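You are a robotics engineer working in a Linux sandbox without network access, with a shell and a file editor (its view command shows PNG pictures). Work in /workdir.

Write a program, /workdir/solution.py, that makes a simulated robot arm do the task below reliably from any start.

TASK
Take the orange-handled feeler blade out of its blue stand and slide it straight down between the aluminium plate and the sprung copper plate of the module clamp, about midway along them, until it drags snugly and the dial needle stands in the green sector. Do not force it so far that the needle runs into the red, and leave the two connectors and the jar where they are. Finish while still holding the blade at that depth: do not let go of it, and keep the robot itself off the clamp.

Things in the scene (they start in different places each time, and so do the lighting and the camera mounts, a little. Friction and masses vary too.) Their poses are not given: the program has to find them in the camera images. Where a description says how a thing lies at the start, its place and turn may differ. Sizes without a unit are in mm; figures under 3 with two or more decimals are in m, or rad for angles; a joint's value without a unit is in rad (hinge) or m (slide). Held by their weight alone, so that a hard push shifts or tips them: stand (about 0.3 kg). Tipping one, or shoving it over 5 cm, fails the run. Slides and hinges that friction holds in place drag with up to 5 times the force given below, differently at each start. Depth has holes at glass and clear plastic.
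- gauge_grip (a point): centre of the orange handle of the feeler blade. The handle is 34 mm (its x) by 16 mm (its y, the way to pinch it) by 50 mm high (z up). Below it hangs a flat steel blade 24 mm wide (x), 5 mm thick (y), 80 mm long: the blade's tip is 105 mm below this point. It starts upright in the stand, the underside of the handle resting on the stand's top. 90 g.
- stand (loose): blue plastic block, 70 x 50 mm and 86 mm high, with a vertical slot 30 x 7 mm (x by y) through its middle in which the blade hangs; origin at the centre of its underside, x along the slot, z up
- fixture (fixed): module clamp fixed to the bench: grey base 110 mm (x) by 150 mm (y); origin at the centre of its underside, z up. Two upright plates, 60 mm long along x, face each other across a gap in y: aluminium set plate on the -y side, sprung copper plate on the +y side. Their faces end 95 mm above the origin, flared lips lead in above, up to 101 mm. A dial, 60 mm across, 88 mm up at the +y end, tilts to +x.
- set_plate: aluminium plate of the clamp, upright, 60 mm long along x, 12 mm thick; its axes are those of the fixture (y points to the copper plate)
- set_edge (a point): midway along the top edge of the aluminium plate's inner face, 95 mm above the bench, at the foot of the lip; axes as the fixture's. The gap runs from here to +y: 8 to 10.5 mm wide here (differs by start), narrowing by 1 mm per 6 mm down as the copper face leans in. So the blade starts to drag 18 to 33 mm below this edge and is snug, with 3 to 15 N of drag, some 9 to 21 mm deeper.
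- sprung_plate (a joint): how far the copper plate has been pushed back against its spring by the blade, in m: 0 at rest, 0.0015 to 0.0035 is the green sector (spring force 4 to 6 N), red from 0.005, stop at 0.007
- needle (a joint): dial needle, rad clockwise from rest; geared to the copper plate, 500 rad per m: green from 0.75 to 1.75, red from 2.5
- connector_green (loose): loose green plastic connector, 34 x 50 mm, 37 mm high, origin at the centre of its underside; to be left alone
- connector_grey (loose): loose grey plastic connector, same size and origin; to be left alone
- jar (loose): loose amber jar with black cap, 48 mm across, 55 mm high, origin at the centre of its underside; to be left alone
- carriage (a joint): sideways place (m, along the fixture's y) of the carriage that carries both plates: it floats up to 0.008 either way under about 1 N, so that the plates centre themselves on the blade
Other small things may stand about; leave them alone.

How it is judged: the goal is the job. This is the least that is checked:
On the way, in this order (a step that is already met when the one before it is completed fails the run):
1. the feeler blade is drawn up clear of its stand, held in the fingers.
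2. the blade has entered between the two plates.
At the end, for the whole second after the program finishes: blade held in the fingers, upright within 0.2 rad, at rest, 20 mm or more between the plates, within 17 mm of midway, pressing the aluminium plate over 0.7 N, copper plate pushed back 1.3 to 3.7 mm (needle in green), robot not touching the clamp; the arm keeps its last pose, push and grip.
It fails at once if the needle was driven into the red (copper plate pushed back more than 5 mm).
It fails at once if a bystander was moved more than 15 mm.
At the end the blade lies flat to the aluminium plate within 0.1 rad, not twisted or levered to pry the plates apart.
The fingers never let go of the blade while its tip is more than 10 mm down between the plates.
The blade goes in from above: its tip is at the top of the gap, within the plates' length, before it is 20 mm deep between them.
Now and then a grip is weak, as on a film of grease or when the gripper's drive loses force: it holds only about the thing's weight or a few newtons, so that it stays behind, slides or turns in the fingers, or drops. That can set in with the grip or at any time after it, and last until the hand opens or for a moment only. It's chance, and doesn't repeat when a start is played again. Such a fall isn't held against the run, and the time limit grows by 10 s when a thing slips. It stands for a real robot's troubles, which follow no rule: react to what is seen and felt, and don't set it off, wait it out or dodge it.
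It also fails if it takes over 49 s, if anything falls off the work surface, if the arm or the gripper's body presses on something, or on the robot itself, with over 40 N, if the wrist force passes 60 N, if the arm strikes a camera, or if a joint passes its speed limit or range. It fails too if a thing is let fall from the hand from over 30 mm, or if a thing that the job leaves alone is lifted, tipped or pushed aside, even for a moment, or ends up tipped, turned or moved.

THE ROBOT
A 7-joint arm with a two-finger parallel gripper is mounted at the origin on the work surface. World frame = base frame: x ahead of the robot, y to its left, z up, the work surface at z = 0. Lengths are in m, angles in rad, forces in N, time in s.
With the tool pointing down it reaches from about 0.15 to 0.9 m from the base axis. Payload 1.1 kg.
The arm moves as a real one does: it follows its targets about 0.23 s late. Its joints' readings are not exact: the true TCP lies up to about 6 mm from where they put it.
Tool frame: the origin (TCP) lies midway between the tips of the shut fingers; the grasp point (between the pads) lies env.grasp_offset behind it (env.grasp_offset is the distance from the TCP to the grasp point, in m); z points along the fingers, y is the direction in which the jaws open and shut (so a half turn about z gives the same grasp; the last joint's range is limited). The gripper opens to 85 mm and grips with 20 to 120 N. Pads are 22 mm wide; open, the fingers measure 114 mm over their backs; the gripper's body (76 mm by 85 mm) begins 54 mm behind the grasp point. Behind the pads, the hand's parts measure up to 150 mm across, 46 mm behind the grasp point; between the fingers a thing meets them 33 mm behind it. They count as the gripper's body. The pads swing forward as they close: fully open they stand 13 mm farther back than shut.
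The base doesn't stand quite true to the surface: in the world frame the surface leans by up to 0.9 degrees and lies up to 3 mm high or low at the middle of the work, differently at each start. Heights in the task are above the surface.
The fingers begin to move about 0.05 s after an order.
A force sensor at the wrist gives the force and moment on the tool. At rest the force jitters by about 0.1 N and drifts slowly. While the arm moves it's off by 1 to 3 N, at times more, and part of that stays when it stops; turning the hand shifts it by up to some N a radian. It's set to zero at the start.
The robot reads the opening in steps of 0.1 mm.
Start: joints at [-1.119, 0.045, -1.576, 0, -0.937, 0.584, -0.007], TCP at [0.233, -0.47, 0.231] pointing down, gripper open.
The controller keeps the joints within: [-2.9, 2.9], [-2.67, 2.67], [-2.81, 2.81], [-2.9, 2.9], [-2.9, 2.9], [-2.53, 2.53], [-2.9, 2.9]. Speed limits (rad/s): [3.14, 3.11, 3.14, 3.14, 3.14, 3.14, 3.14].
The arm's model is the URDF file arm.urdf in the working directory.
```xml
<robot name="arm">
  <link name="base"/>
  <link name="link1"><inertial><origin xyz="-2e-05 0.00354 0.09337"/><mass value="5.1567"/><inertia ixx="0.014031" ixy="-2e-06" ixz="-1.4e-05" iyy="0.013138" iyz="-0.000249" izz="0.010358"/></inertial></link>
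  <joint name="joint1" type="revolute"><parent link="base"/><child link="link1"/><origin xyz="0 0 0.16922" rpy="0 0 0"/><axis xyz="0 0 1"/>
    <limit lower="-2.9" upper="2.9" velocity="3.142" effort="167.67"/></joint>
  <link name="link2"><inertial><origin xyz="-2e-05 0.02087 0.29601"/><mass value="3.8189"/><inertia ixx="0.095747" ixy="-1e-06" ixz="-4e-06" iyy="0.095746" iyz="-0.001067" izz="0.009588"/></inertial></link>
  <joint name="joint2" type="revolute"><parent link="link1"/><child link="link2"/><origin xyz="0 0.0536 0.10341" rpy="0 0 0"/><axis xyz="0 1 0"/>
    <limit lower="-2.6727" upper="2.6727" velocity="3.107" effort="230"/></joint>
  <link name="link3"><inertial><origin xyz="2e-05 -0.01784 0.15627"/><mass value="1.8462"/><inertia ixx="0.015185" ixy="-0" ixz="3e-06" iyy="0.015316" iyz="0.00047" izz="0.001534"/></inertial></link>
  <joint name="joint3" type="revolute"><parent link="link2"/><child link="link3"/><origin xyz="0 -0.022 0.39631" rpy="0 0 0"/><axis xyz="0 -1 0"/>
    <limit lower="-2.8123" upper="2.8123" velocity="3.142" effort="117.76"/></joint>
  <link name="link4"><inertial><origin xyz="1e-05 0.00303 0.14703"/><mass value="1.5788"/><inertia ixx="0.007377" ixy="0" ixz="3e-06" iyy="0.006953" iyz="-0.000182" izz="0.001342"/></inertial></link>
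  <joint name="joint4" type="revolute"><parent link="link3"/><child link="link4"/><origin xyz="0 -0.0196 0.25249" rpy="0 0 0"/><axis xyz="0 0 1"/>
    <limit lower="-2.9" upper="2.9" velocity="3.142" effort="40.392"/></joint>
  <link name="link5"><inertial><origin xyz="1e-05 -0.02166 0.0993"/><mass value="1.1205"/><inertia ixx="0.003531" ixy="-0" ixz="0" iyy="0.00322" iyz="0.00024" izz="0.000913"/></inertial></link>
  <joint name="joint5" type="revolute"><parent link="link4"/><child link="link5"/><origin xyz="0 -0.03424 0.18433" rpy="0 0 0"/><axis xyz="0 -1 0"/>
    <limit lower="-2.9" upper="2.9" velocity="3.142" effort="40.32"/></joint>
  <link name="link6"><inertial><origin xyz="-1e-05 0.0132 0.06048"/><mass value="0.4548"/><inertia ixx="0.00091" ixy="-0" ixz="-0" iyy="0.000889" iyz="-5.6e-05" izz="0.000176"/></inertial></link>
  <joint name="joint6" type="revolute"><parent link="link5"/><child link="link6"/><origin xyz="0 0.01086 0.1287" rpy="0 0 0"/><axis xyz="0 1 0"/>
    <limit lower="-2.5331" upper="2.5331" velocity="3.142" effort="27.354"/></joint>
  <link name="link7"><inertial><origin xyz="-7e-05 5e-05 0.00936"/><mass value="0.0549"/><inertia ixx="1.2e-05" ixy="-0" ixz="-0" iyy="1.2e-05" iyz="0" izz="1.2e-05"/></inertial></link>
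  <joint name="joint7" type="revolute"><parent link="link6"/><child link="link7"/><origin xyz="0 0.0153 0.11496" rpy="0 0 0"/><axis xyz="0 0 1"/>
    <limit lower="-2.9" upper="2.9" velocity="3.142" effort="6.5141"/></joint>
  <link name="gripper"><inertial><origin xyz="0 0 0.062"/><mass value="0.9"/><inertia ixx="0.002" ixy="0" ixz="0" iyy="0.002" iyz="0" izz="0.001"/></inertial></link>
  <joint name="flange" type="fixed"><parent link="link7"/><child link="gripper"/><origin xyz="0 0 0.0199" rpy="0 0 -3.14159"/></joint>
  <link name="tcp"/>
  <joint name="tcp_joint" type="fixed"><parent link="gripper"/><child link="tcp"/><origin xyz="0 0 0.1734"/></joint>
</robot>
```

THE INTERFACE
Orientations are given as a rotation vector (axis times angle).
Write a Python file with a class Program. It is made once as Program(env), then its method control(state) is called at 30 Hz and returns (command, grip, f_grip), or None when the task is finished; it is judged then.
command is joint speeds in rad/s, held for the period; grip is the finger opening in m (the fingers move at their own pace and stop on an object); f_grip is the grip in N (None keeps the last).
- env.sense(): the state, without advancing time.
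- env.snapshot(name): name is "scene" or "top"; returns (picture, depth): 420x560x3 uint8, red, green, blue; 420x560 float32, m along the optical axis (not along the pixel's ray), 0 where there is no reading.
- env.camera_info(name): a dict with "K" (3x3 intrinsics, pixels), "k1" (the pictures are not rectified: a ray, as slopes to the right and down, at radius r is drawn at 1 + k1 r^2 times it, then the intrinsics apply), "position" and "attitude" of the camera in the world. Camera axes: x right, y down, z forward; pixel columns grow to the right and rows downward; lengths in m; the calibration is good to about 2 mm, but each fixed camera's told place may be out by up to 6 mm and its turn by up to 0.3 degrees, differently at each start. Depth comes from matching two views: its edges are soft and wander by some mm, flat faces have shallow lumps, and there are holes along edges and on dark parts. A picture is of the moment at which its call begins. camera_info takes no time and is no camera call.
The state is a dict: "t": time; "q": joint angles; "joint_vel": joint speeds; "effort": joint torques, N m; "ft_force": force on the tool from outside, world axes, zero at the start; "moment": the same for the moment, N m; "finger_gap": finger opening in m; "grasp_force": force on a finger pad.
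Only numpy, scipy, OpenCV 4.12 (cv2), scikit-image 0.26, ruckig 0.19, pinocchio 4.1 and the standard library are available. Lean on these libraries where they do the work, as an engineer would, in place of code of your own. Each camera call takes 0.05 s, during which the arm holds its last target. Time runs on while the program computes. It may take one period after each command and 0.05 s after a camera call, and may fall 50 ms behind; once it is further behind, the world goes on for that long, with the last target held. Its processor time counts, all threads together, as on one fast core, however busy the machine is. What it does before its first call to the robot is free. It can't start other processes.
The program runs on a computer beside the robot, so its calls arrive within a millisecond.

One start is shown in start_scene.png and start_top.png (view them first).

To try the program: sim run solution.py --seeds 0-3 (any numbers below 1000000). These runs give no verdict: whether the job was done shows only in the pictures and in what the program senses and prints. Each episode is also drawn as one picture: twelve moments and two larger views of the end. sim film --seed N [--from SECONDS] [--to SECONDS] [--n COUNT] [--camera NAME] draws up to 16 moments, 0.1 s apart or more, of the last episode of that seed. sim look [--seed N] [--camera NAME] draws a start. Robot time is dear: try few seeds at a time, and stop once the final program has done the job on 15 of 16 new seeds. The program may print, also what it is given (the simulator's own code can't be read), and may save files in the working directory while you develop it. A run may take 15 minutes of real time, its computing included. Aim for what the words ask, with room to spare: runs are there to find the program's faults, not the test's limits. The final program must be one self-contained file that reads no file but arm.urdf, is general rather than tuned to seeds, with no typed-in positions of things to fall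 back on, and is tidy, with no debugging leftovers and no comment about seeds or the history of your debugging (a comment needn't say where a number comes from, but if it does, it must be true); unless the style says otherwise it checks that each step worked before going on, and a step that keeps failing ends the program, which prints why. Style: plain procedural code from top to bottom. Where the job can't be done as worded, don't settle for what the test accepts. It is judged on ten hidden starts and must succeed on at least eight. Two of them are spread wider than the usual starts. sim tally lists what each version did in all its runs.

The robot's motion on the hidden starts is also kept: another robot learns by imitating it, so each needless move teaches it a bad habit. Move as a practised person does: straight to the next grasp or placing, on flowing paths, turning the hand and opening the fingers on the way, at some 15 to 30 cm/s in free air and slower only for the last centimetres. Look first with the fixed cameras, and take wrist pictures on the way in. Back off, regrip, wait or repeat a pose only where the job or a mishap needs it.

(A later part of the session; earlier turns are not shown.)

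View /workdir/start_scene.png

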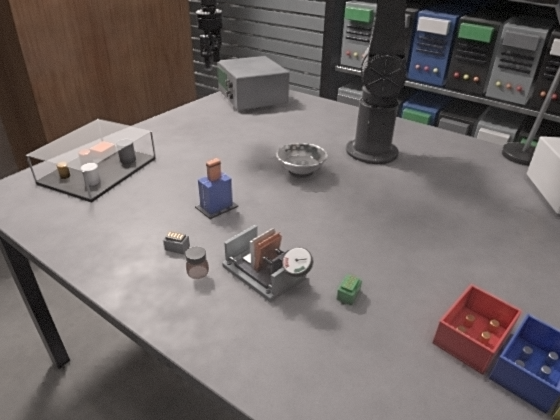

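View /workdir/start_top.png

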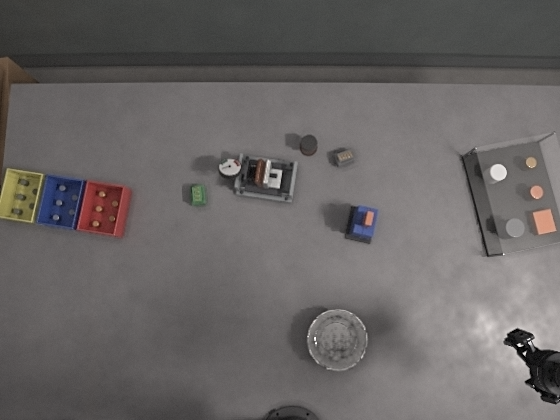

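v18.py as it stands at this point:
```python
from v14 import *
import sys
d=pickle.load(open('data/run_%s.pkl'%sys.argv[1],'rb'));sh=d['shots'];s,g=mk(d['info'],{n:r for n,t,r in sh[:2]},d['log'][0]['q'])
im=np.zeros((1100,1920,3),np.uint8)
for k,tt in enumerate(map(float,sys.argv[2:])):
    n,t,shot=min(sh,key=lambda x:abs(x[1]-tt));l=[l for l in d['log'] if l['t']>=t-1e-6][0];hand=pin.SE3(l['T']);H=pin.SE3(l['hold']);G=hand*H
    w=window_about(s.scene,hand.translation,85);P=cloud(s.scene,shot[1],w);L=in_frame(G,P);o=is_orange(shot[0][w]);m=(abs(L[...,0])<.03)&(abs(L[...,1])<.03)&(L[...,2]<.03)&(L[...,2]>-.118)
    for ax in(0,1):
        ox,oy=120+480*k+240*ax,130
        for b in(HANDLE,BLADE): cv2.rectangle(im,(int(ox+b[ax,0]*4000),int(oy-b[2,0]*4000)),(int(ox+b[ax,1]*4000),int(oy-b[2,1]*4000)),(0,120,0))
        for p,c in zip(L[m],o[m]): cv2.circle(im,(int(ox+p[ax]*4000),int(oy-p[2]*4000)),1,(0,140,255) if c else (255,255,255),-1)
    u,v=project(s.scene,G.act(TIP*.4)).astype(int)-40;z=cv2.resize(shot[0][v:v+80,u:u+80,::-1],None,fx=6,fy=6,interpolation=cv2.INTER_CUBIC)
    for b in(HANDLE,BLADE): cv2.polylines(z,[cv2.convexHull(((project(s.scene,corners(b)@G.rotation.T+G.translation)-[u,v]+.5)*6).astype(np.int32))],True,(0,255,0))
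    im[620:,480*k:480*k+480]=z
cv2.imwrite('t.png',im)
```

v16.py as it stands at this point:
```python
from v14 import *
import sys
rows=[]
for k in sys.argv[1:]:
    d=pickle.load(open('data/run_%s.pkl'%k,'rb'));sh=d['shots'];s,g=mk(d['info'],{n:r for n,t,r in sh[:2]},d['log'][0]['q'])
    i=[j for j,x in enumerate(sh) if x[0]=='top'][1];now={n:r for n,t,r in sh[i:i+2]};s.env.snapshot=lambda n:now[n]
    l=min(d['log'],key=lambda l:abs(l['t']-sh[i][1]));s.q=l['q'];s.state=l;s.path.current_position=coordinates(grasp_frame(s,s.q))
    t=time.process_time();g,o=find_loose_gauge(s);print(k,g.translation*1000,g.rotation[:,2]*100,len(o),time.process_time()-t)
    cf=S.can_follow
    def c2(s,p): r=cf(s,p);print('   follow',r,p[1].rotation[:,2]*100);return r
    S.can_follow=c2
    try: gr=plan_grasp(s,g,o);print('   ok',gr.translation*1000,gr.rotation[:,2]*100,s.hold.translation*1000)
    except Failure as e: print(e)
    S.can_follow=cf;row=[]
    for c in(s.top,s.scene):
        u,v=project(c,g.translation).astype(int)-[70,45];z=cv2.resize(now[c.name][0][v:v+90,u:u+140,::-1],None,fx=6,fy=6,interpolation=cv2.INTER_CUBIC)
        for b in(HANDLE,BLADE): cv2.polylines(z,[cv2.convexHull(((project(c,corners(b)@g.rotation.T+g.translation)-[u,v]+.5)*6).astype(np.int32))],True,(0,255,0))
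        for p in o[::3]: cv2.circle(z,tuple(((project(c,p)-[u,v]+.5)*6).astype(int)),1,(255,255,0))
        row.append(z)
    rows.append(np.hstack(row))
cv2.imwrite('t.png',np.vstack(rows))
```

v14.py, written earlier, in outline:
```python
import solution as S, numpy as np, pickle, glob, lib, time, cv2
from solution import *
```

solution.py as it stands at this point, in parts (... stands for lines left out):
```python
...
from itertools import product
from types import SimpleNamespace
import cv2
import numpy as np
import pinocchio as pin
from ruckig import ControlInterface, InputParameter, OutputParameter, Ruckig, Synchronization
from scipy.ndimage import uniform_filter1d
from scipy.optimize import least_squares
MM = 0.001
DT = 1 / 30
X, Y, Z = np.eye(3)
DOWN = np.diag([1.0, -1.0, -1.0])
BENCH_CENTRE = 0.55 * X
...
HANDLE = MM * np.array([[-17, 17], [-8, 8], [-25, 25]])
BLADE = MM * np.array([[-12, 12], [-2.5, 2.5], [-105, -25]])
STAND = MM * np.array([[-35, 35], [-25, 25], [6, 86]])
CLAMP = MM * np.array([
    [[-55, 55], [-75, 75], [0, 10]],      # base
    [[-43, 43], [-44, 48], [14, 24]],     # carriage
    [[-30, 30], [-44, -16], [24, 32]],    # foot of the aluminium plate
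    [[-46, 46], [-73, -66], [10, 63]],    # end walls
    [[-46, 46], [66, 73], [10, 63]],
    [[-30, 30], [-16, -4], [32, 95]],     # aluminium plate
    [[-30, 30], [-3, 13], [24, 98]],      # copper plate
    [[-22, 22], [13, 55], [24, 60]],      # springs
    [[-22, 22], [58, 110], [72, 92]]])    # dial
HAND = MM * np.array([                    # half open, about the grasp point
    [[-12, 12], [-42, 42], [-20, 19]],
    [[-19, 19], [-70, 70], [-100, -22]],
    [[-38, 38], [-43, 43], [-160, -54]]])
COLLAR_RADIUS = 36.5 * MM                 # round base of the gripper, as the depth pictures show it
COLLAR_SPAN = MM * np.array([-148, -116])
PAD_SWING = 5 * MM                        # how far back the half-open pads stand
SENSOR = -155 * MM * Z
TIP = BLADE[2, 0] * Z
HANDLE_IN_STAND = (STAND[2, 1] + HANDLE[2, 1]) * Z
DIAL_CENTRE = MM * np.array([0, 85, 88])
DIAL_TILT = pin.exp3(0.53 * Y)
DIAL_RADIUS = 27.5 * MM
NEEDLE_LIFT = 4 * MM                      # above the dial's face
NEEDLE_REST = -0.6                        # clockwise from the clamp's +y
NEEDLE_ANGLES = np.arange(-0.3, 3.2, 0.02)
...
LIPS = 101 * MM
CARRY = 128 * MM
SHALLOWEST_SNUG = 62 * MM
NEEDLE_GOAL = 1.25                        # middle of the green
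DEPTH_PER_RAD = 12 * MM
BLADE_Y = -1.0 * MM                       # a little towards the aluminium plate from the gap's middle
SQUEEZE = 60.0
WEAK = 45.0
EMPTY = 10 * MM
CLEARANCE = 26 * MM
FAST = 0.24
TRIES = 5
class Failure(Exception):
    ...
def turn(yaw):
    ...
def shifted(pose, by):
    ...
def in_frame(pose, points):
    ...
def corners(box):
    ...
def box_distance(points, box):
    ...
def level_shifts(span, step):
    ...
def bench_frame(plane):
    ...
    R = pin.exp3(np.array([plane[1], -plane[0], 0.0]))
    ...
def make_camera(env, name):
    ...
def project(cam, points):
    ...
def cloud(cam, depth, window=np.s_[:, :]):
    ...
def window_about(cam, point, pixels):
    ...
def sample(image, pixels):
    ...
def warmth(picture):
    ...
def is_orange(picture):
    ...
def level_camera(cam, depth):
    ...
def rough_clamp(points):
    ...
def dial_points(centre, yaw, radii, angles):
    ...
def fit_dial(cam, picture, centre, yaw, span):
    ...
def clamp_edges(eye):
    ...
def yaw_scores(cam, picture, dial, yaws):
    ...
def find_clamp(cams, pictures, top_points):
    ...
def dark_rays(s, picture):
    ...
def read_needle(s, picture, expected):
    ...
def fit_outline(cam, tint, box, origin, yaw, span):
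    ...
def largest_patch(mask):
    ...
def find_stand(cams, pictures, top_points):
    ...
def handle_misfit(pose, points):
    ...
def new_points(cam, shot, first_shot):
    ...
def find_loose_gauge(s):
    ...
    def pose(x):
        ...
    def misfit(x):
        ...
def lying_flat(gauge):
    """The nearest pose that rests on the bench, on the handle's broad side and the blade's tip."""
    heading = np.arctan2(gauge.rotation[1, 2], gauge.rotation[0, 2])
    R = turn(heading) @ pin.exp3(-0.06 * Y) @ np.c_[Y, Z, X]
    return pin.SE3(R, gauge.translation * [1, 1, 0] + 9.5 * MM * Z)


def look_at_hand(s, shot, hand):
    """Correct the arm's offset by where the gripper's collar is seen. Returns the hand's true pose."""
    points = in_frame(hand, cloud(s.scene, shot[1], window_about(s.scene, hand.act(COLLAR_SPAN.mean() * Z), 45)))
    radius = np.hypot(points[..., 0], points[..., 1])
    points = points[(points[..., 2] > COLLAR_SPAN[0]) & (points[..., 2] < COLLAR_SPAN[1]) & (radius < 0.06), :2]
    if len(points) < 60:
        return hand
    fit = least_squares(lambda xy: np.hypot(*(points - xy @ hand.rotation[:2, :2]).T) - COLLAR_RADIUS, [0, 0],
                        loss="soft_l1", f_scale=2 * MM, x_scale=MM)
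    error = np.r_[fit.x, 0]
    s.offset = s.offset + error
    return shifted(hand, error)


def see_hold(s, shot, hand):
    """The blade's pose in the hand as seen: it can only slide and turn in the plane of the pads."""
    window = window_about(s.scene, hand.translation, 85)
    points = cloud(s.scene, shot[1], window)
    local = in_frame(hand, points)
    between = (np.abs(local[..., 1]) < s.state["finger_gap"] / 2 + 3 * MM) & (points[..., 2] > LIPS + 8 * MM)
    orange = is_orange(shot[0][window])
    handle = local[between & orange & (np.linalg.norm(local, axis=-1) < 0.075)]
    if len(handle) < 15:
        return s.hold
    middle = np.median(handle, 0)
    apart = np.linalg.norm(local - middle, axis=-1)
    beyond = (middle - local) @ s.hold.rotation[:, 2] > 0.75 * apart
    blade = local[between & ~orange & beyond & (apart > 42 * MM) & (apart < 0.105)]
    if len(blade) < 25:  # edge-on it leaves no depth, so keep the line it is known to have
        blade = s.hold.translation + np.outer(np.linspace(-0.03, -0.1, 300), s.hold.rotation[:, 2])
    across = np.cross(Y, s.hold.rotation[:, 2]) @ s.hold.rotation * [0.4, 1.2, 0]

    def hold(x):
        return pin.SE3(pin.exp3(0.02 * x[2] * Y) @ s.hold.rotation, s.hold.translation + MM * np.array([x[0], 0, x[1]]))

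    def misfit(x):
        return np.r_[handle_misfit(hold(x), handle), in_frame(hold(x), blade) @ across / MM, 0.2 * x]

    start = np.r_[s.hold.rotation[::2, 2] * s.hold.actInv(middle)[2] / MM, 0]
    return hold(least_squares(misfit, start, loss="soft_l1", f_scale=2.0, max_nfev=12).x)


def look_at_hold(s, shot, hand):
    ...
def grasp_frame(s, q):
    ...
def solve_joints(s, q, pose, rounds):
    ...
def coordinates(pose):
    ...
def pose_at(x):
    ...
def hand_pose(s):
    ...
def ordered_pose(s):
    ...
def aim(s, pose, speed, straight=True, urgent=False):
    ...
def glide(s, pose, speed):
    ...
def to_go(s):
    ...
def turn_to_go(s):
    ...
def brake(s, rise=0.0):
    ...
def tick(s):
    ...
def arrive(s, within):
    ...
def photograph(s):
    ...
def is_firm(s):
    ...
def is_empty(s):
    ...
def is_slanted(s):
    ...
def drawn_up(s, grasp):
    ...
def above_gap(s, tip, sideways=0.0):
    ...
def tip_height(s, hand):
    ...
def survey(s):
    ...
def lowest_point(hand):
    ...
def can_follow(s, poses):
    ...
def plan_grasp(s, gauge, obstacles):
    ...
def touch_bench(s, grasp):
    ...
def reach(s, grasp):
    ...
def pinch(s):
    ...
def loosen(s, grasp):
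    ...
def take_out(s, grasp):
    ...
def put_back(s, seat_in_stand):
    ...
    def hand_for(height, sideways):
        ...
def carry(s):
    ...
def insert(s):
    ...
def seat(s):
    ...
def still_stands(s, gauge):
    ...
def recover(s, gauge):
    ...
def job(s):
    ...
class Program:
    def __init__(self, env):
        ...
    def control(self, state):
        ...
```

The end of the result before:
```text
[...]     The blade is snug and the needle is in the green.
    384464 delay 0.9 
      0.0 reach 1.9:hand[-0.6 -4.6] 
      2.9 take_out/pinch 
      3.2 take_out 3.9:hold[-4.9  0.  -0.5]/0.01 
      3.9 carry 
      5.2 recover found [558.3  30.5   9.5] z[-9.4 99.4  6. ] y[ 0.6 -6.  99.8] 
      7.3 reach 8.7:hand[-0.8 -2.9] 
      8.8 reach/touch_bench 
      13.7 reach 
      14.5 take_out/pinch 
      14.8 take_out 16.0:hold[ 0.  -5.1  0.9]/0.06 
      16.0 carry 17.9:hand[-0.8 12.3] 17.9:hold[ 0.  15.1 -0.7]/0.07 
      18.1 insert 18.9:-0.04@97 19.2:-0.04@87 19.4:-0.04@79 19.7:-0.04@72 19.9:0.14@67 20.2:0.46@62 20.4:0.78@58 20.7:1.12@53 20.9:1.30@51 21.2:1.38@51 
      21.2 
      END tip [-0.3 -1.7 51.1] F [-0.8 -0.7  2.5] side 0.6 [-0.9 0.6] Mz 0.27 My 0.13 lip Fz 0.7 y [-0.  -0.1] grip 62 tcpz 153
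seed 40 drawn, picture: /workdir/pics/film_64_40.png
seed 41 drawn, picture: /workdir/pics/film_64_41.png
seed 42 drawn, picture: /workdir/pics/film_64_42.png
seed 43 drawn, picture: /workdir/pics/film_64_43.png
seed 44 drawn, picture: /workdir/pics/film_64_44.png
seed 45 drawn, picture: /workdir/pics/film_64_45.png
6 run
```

```bash
cd /workdir; sim film --seed 42 --from 2.5 --to 4.03 --n 16; python3 v18.py 397785 15.3 17.1 18.8 20.6; cp t.png t1.png; python3 v16.py 388297
```

View /workdir/pics/film_64_42.png

View /workdir/t1.png

View /workdir/t.png

```text
picture: /workdir/pics/part_0_42.png
388297 [ 712.3 -137.7    9.5] [94.9 30.8  6. ] 2558 0.597322385
the handle lies where the fingers cannot get at it
```

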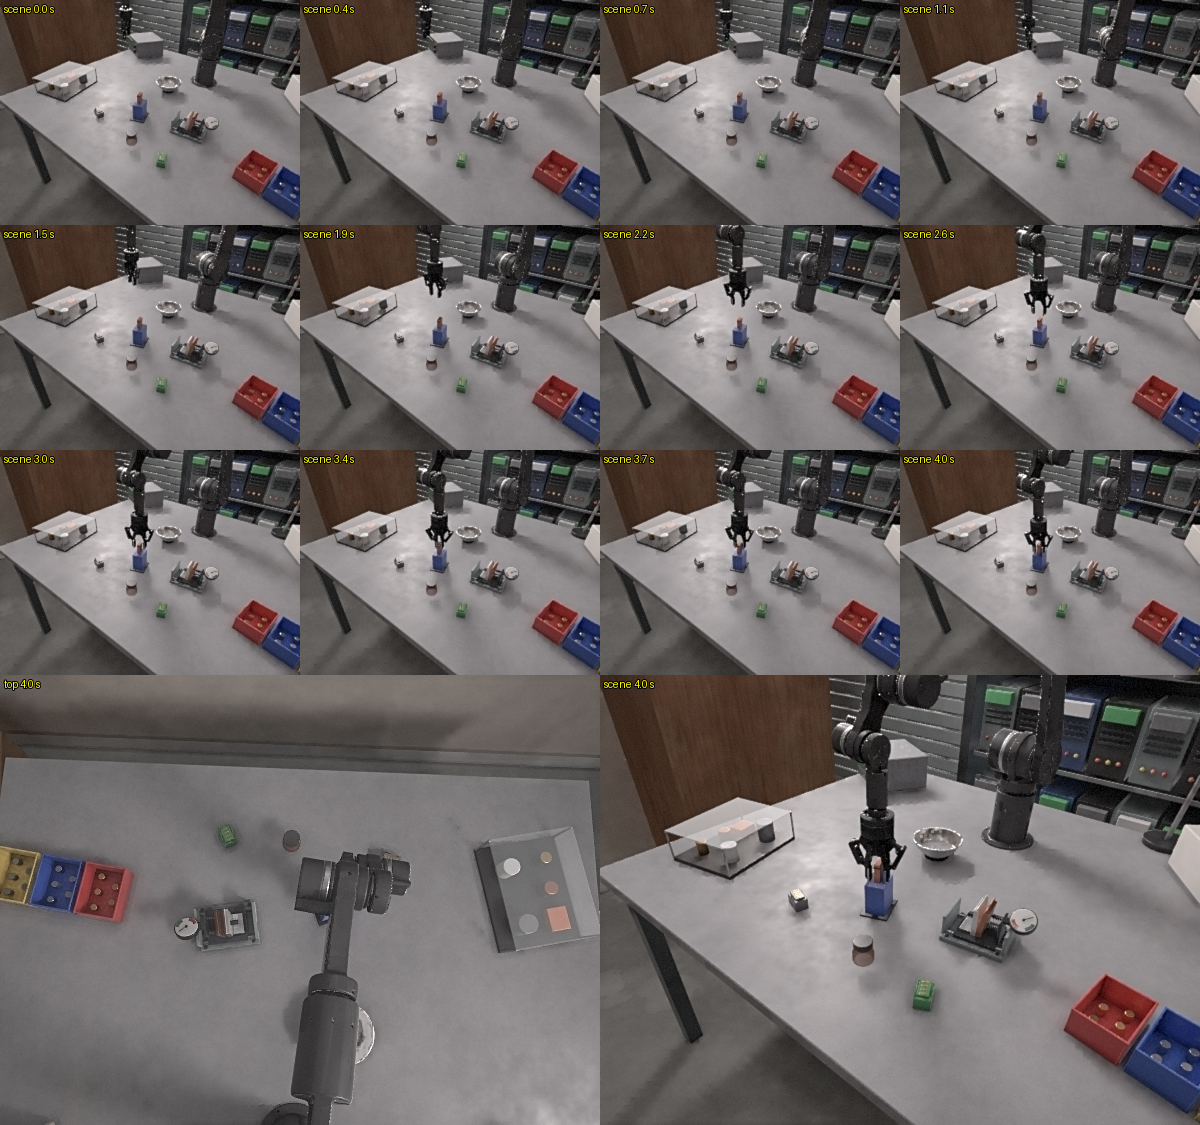

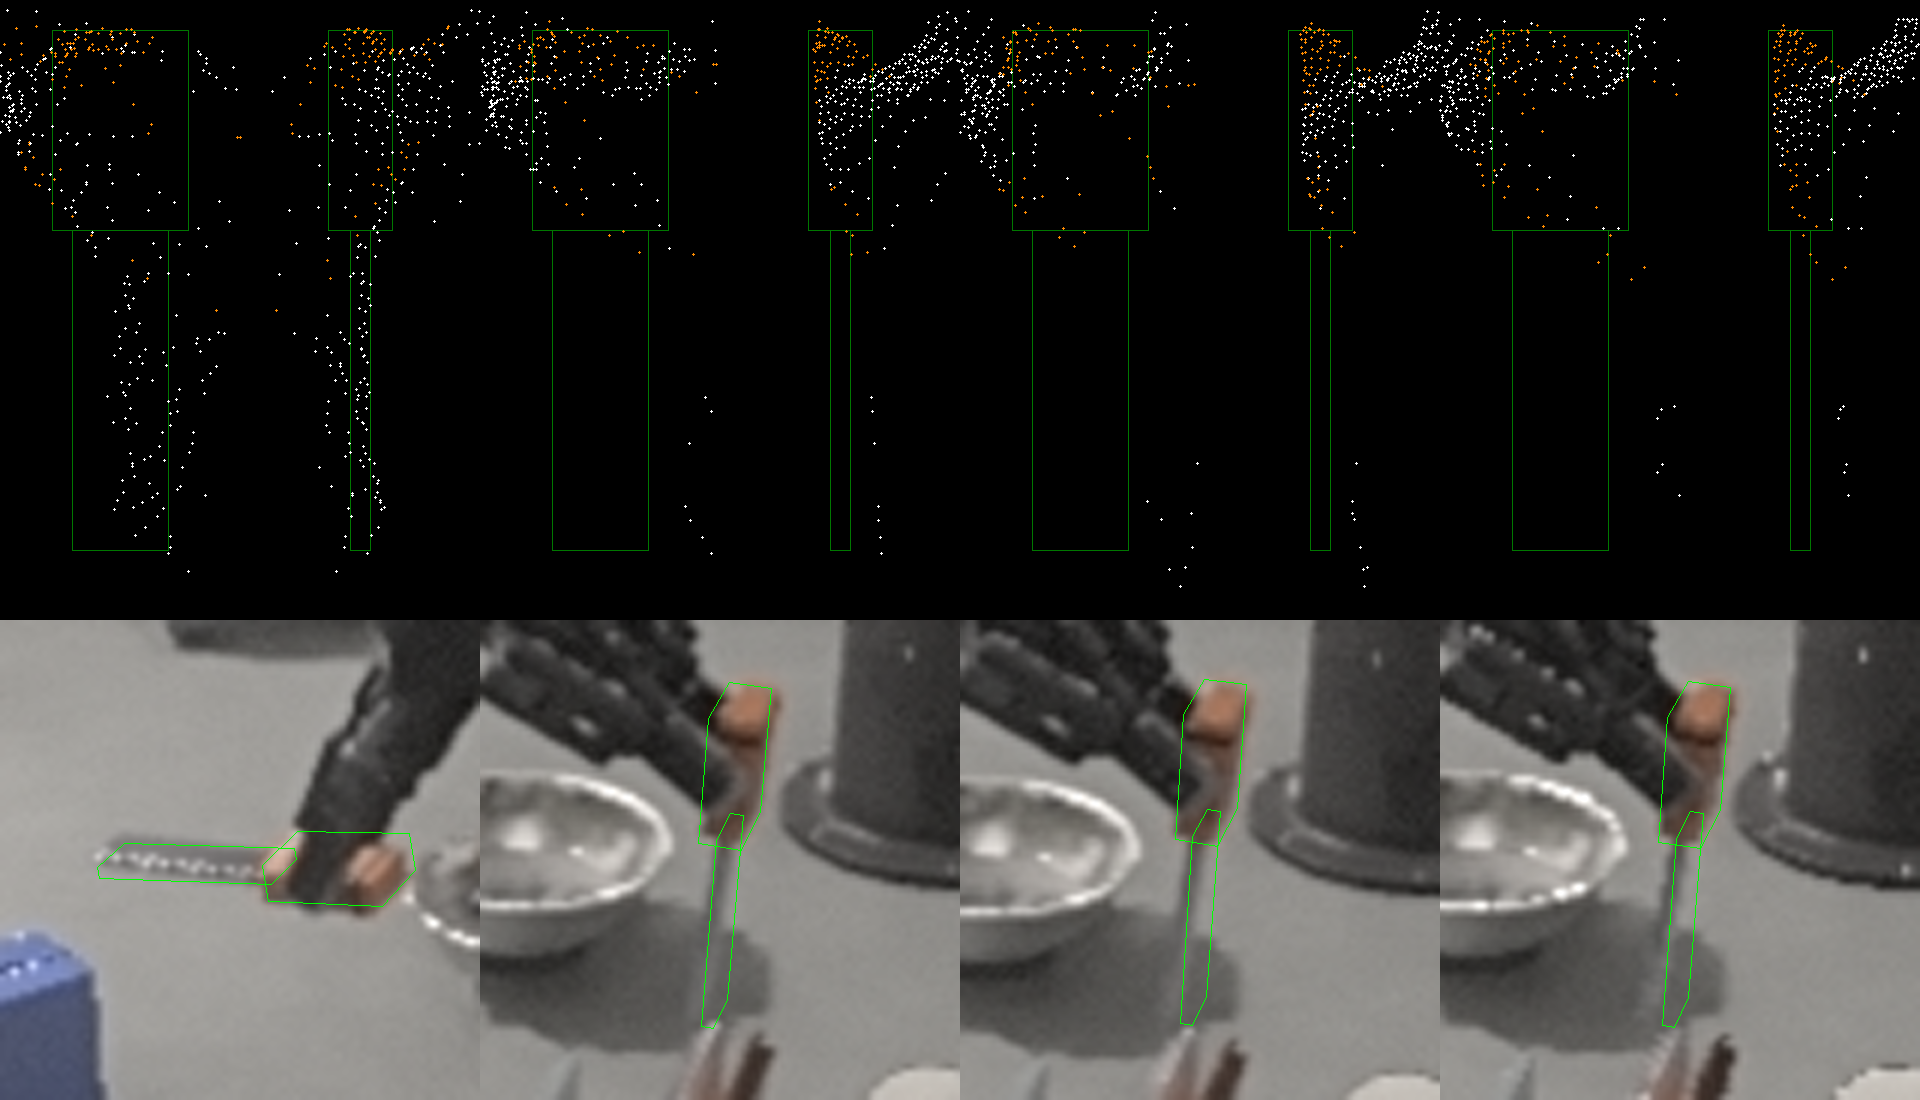

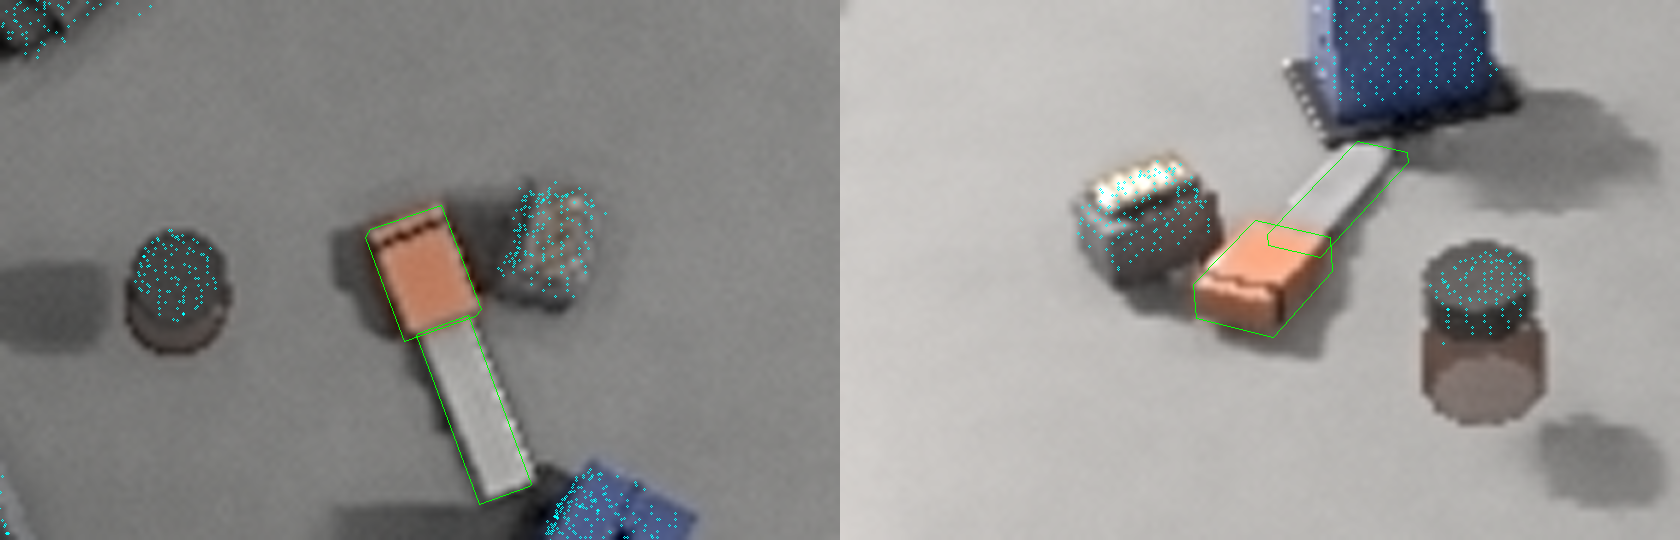

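View /workdir/pics/part_0_42.png

```bash
cd /workdir; cat > v22.py <<'E'
from v14 import *
D=[];im=np.zeros((900,1900,3),np.uint8);k=0
for f in sorted(glob.glob('data/run_*')):
    d=pickle.load(open(f,'rb'));sh=d['shots'];s,g=mk(d['info'],{n:r for n,t,r in sh[:2]},d['log'][0]['q']);L=d['log']
    zoff=[l['T'][2,3]-grasp_frame(s,l['q']).translation[2] for l in L];truth=next((z for z in zoff if abs(z)>1e-5),None);views=[]
    for n,t,shot in sh[2:-1]:
        P=[l for l in L if l['t']<t-1e-6][-1];l=[l for l in L if l['t']>=t-1e-6][0]
        if P['ph'] not in('carry','take_out','reach'): continue
        s.state=l;s.offset=(l['T'][:3,3]-grasp_frame(s,l['q']).translation)*[1,1,0];h=hand_pose(s)
        views.append((P['ph'],h,shot,l['finger_gap']))
    D.append((f[9:15],truth,SimpleNamespace(scene=s.scene),views));print(f[9:15],truth and round(truth*1000,1),len(views))
    if truth is not None and k<6:
        ph,h,shot,_=views[0];h=shifted(h,truth*Z);c=s.scene;u,v=project(c,h.act(-.08*Z)).astype(int)-[40,70];v=max(v,0)
        z=cv2.resize(((shot[0][v:v+120,u:u+78,::-1]/255)**.6*255).astype(np.uint8),None,fx=4,fy=4,interpolation=cv2.INTER_CUBIC)
        a=np.linspace(0,6.28,40)
        for p in np.r_[np.c_[.0375*np.cos(a),.0375*np.sin(a),0*a-.1547],corners(MM*np.array([[-11,11],[-27,27],[15,15]]))]: cv2.circle(z,tuple(((project(c,h.act(p))-[u,v]+.5)*4).astype(int)),1,(0,255,0),-1)
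        im[:480,312*k:312*k+312]=z
        Lc=in_frame(h,cloud(c,shot[1],window_about(c,h.act(-.12*Z),70))).reshape(-1,3);r=np.hypot(Lc[:,0],Lc[:,1]);m=(r<.06)&(Lc[:,2]>-.21)&(Lc[:,2]<-.108)
        im[(490+(Lc[m,2]+.21)*4000).astype(int),(312*k+r[m]*4000).astype(int)]=255;im[490:900:40,312*k:312*k+240:6]=(0,255,0);k+=1
pickle.dump(D,open('hands.pkl','wb'));cv2.imwrite('t.png',im)
E
python3 v22.py | tr '\n' ';'
```

View /workdir/t.png

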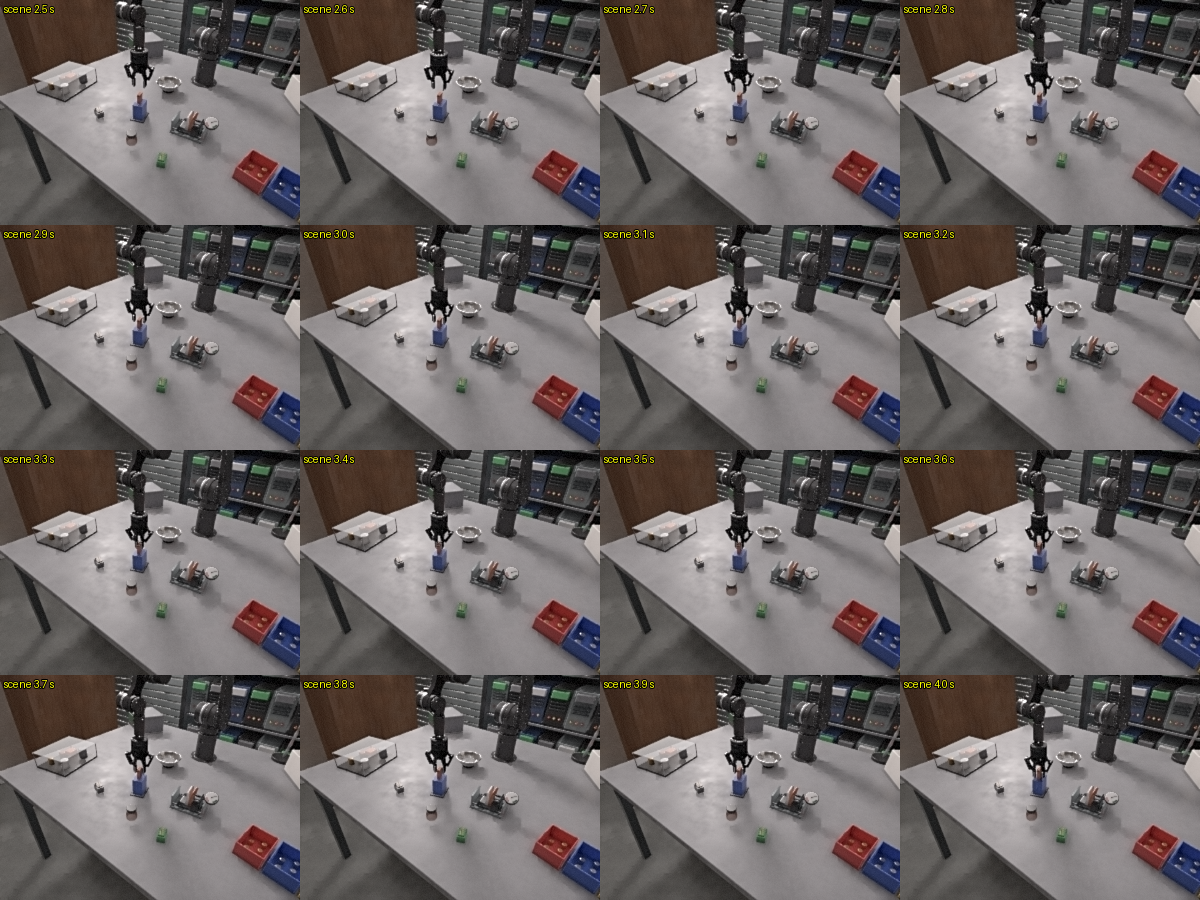

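```text
362238 None 5;364308 4.8 5;366957 None 5;368078 None 3;369467 None 7;375057 None 3;377213 None 3;379556 None 4;380833 None 5;380939 None 3;384138 None 5;384437 2.1 6;384464 10.4 5;385229 None 3;386289 None 3;386881 None 3;388297 None 2;390363 None 3;390546 None 3;390893 None 3;397785 7.5 7;398601 None 5;399475 None 5;404278 None 3;408660 None 3;409949 None 5;413811 None 5;417304 None 3;
```

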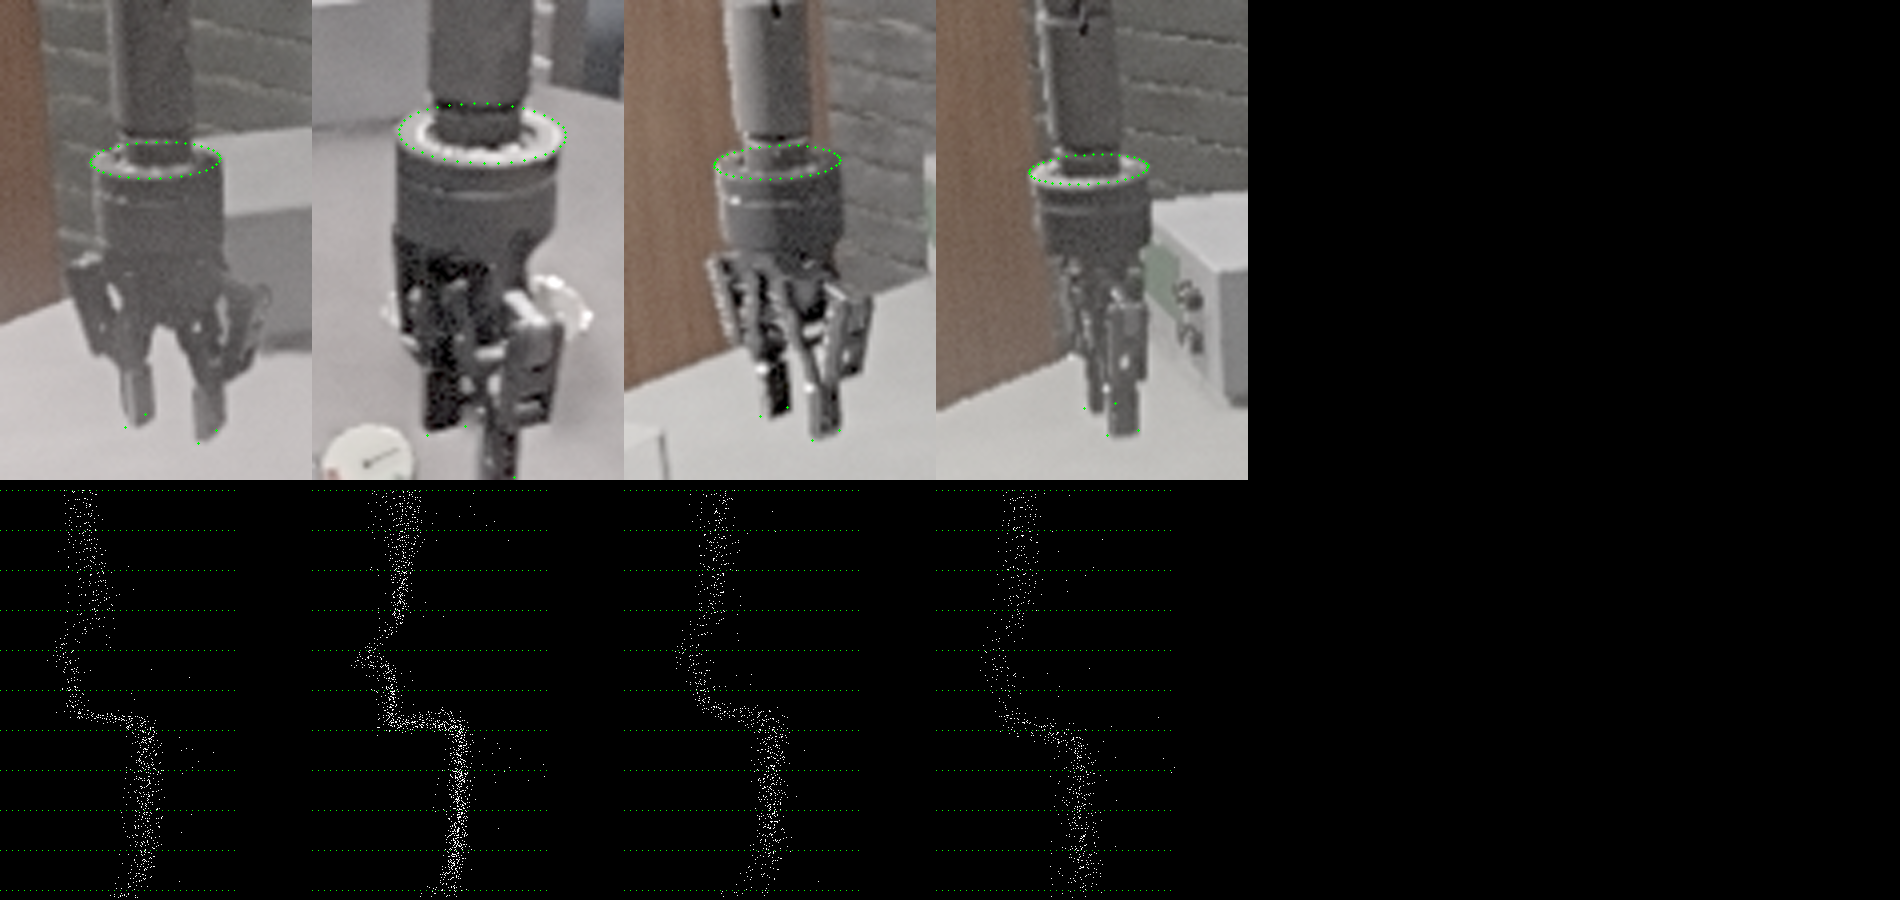

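```bash
cd /workdir; python3 - <<'E'
exec(open('ed.py').read())
between('COLLAR_RADIUS =','PAD_SWING','''COLLAR_RADIUS = 36.5 * MM                 # the gripper's round base and the wrist behind it,
WRIST_RADIUS = 21 * MM                    # as the depth pictures show them
COLLAR_BACK = -152 * MM
''')
between('def look_at_hand','def see_hold','''def look_at_hand(s, shot, hand):
    """Correct the arm's offset by where the gripper's collar is seen. Returns the hand's true pose."""
    points = cloud(s.scene, shot[1], window_about(s.scene, hand.act(COLLAR_BACK * Z), 45)).reshape(-1, 3)

    def profile(points, error):
        local = in_frame(shifted(hand, MM * error), points)
        return np.hypot(local[:, 0], local[:, 1]), local[:, 2] - COLLAR_BACK

    def misfit(error, points):
        radius, along = profile(points, error)
        collar = np.maximum(radius - COLLAR_RADIUS, -along)
        return np.minimum(collar, radius - WRIST_RADIUS) / MM

    error = np.zeros(3)
    for margin in (22 * MM, 10 * MM):
        radius, along = profile(points, error)
        near = points[(np.abs(along) < 34 * MM) & (radius < COLLAR_RADIUS + margin)]
        if len(near) < 100:
            return hand
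        error = least_squares(misfit, error, args=(near,), loss="soft_l1", f_scale=2.0, max_nfev=15).x
    s.offset = s.offset + MM * error
    return shifted(hand, MM * error)


''')
save()
E
cat > v23.py <<'E'
from v14 import *
for k,truth,s,V in pickle.load(open('hands.pkl','rb')):
    o=[]
    for ph,h,shot,_ in V:
        s.offset=np.zeros(3);t=time.process_time();look_at_hand(s,shot,h);o.append('%s%s'%(ph[0],s.offset*1000))
    print(k,truth and round(truth*1000,1),' '.join(o),'%.3f'%(time.process_time()-t))
E
OMP_NUM_THREADS=1 OPENBLAS_NUM_THREADS=1 python3 v23.py
```

```text
362238 None r[-0.3  0.1  8.8] t[-0.5  0.1  9.7] c[-0.2 -0.6  8.1] c[0.7 0.5 8.5] c[-1.1  0.5  7.8] 0.008
364308 4.8 r[-0.5  0.1  5.6] t[ 0.2 -0.4  7.7] r[-0.9  0.9  6.9] t[-1.3  1.5  6.9] c[  3.2 -12.7   8.5] 0.019
366957 None r[ 1.2 -1.6  6.9] t[ 0.5 -0.8  7.6] c[-0.4 -0.7  6.2] t[ 1.4 -1.2  7.7] c[-0.5  0.6  5.1] 0.011
368078 None r[-1.3  0.7  1.7] t[-3.2  4.1  1.8] c[-0.7 -0.4  2.1] 0.009
369467 None r[-0.9  0.4  2.1] t[ 0.2 -0.5  2.4] c[-0.5  0.7  2.2] c[-0.2  1.8  0.4] c[-0.3 -0.3  1.4] r[-0.2 -0.7  0.8] t[ 1.7 -1.5 -0.1] 0.010
375057 None r[-1.7  0.2  6.9] t[-2.6  0.5  6.9] c[-0.1 -0.   7.1] 0.011
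377213 None r[-0.3 -0.2  4.9] t[-0.6  0.5  4.3] c[-0.4 -1.   5.2] 0.017
379556 None r[-0.   0.4  4.8] r[-0.1 -0.4  4.7] t[-0.9 -0.   4.6] c[-0.  -0.   5.1] 0.009
380833 None r[-0.2 -0.1  2.4] t[ 2.7 -4.   2.9] c[ 1.4 -1.4  3.7] t[ 2.8 -2.9  2.4] c[ 0.4 -1.1  4. ] 0.007
380939 None r[-0.5 -0.7  6. ] t[-1.7 -1.2  6.6] c[-0.6  0.9  6.2] 0.008
384138 None r[-0.5 -1.4  4.1] t[ 0.1 -3.3  4. ] c[-0.8 -0.6  4.3] t[-0.3 -2.5  4.7] c[-0.5  0.5  0.9] 0.010
384437 2.1 r[-0.  -0.4  1.9] t[ 1.3 -1.5  3.7] r[-0.5 -1.   1.8] t[ 1.1 -0.3  0.3] c[-0.  -3.   2.7] c[-0.1 -1.1  2.6] 0.009
384464 10.4 r[-0.   0.1 12.6] t[-0.9 -0.  13.3] r[ 0.5  1.8 11.1] t[-1.5  5.1 12.9] c[  2.3 -11.1  14. ] 0.008
385229 None r[ 0.2 -1.3  4.5] t[-0.6 -1.4  7.9] c[-0.5 -0.6  7.4] 0.013
386289 None r[ 0.1 -0.4  8.2] t[-0.1 -2.1  8.8] c[ 0.2 -1.3 10.3] 0.008
386881 None r[-0.1 -0.4  7.3] t[ 0.6 -1.7  8.4] r[ 0.8 -1.7  8.1] 0.012
388297 None r[-0.2 -0.4  1.4] t[ 0.3 -2.1  2.9] 0.009
390363 None r[ 0.4 -0.8  3.4] t[ 2.1 -2.1  5.5] c[ 0.2 -0.4  6.2] 0.009
390546 None r[-0.4 -0.7  4. ] t[ 0.2 -1.7  2.6] c[-0.6  0.   3.2] 0.008
390893 None r[-0.1 -0.4  2.2] t[ 0.5 -2.1  3.6] c[-0.  -1.2  1.7] 0.007
397785 7.5 r[-0.2 -0.9  4.5] t[-1.  -0.7  6.9] r[-0.4  0.5  5.7] t[-1.2  0.1  5.8] c[-0.8  0.4  6.9] c[ 0.  -0.7  7.6] c[-0. -1.  8.] 0.014
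398601 None r[-0.1 -0.   7.3] t[ 0.8 -2.1  9.4] c[ 0.1 -2.2  6.9] t[ 1.5 -2.2  8.3] c[ 0.4 -0.2 10.5] 0.015
399475 None r[-0.6 -0.8  1.1] t[-0.5 -3.2  0.5] r[-0.9 -0.1  1.7] t[-0.5 -1.4  0.9] c[ 0.4 -1.  -0. ] 0.009
404278 None r[-1.3 -0.2  0.9] t[-3.3 -0.6  2.6] c[ 0.2 -0.3  1.5] 0.008
408660 None r[-0.2 -0.1 -0.3] t[-0.   1.7 -0.8] c[-0.7 -0.4  1.1] 0.008
409949 None r[ 0.1 -0.5  4.6] t[-1.2  0.5  6. ] c[-0.5 -0.4  2.5] t[-1.4 -0.1  3.9] c[-0.9 -0.1  4.5] 0.009
413811 None r[-0.3  0.2 11.6] t[-0.6  0.2 12. ] c[-1.1  1.5  9. ] t[-1.   0.3 12.1] c[-0.3 -0.1  9.7] 0.011
417304 None r[-1.2 -0.   8.4] t[-0.2 -1.8 10.1] c[ 0.1 -0.5  9.6] 0.011
```

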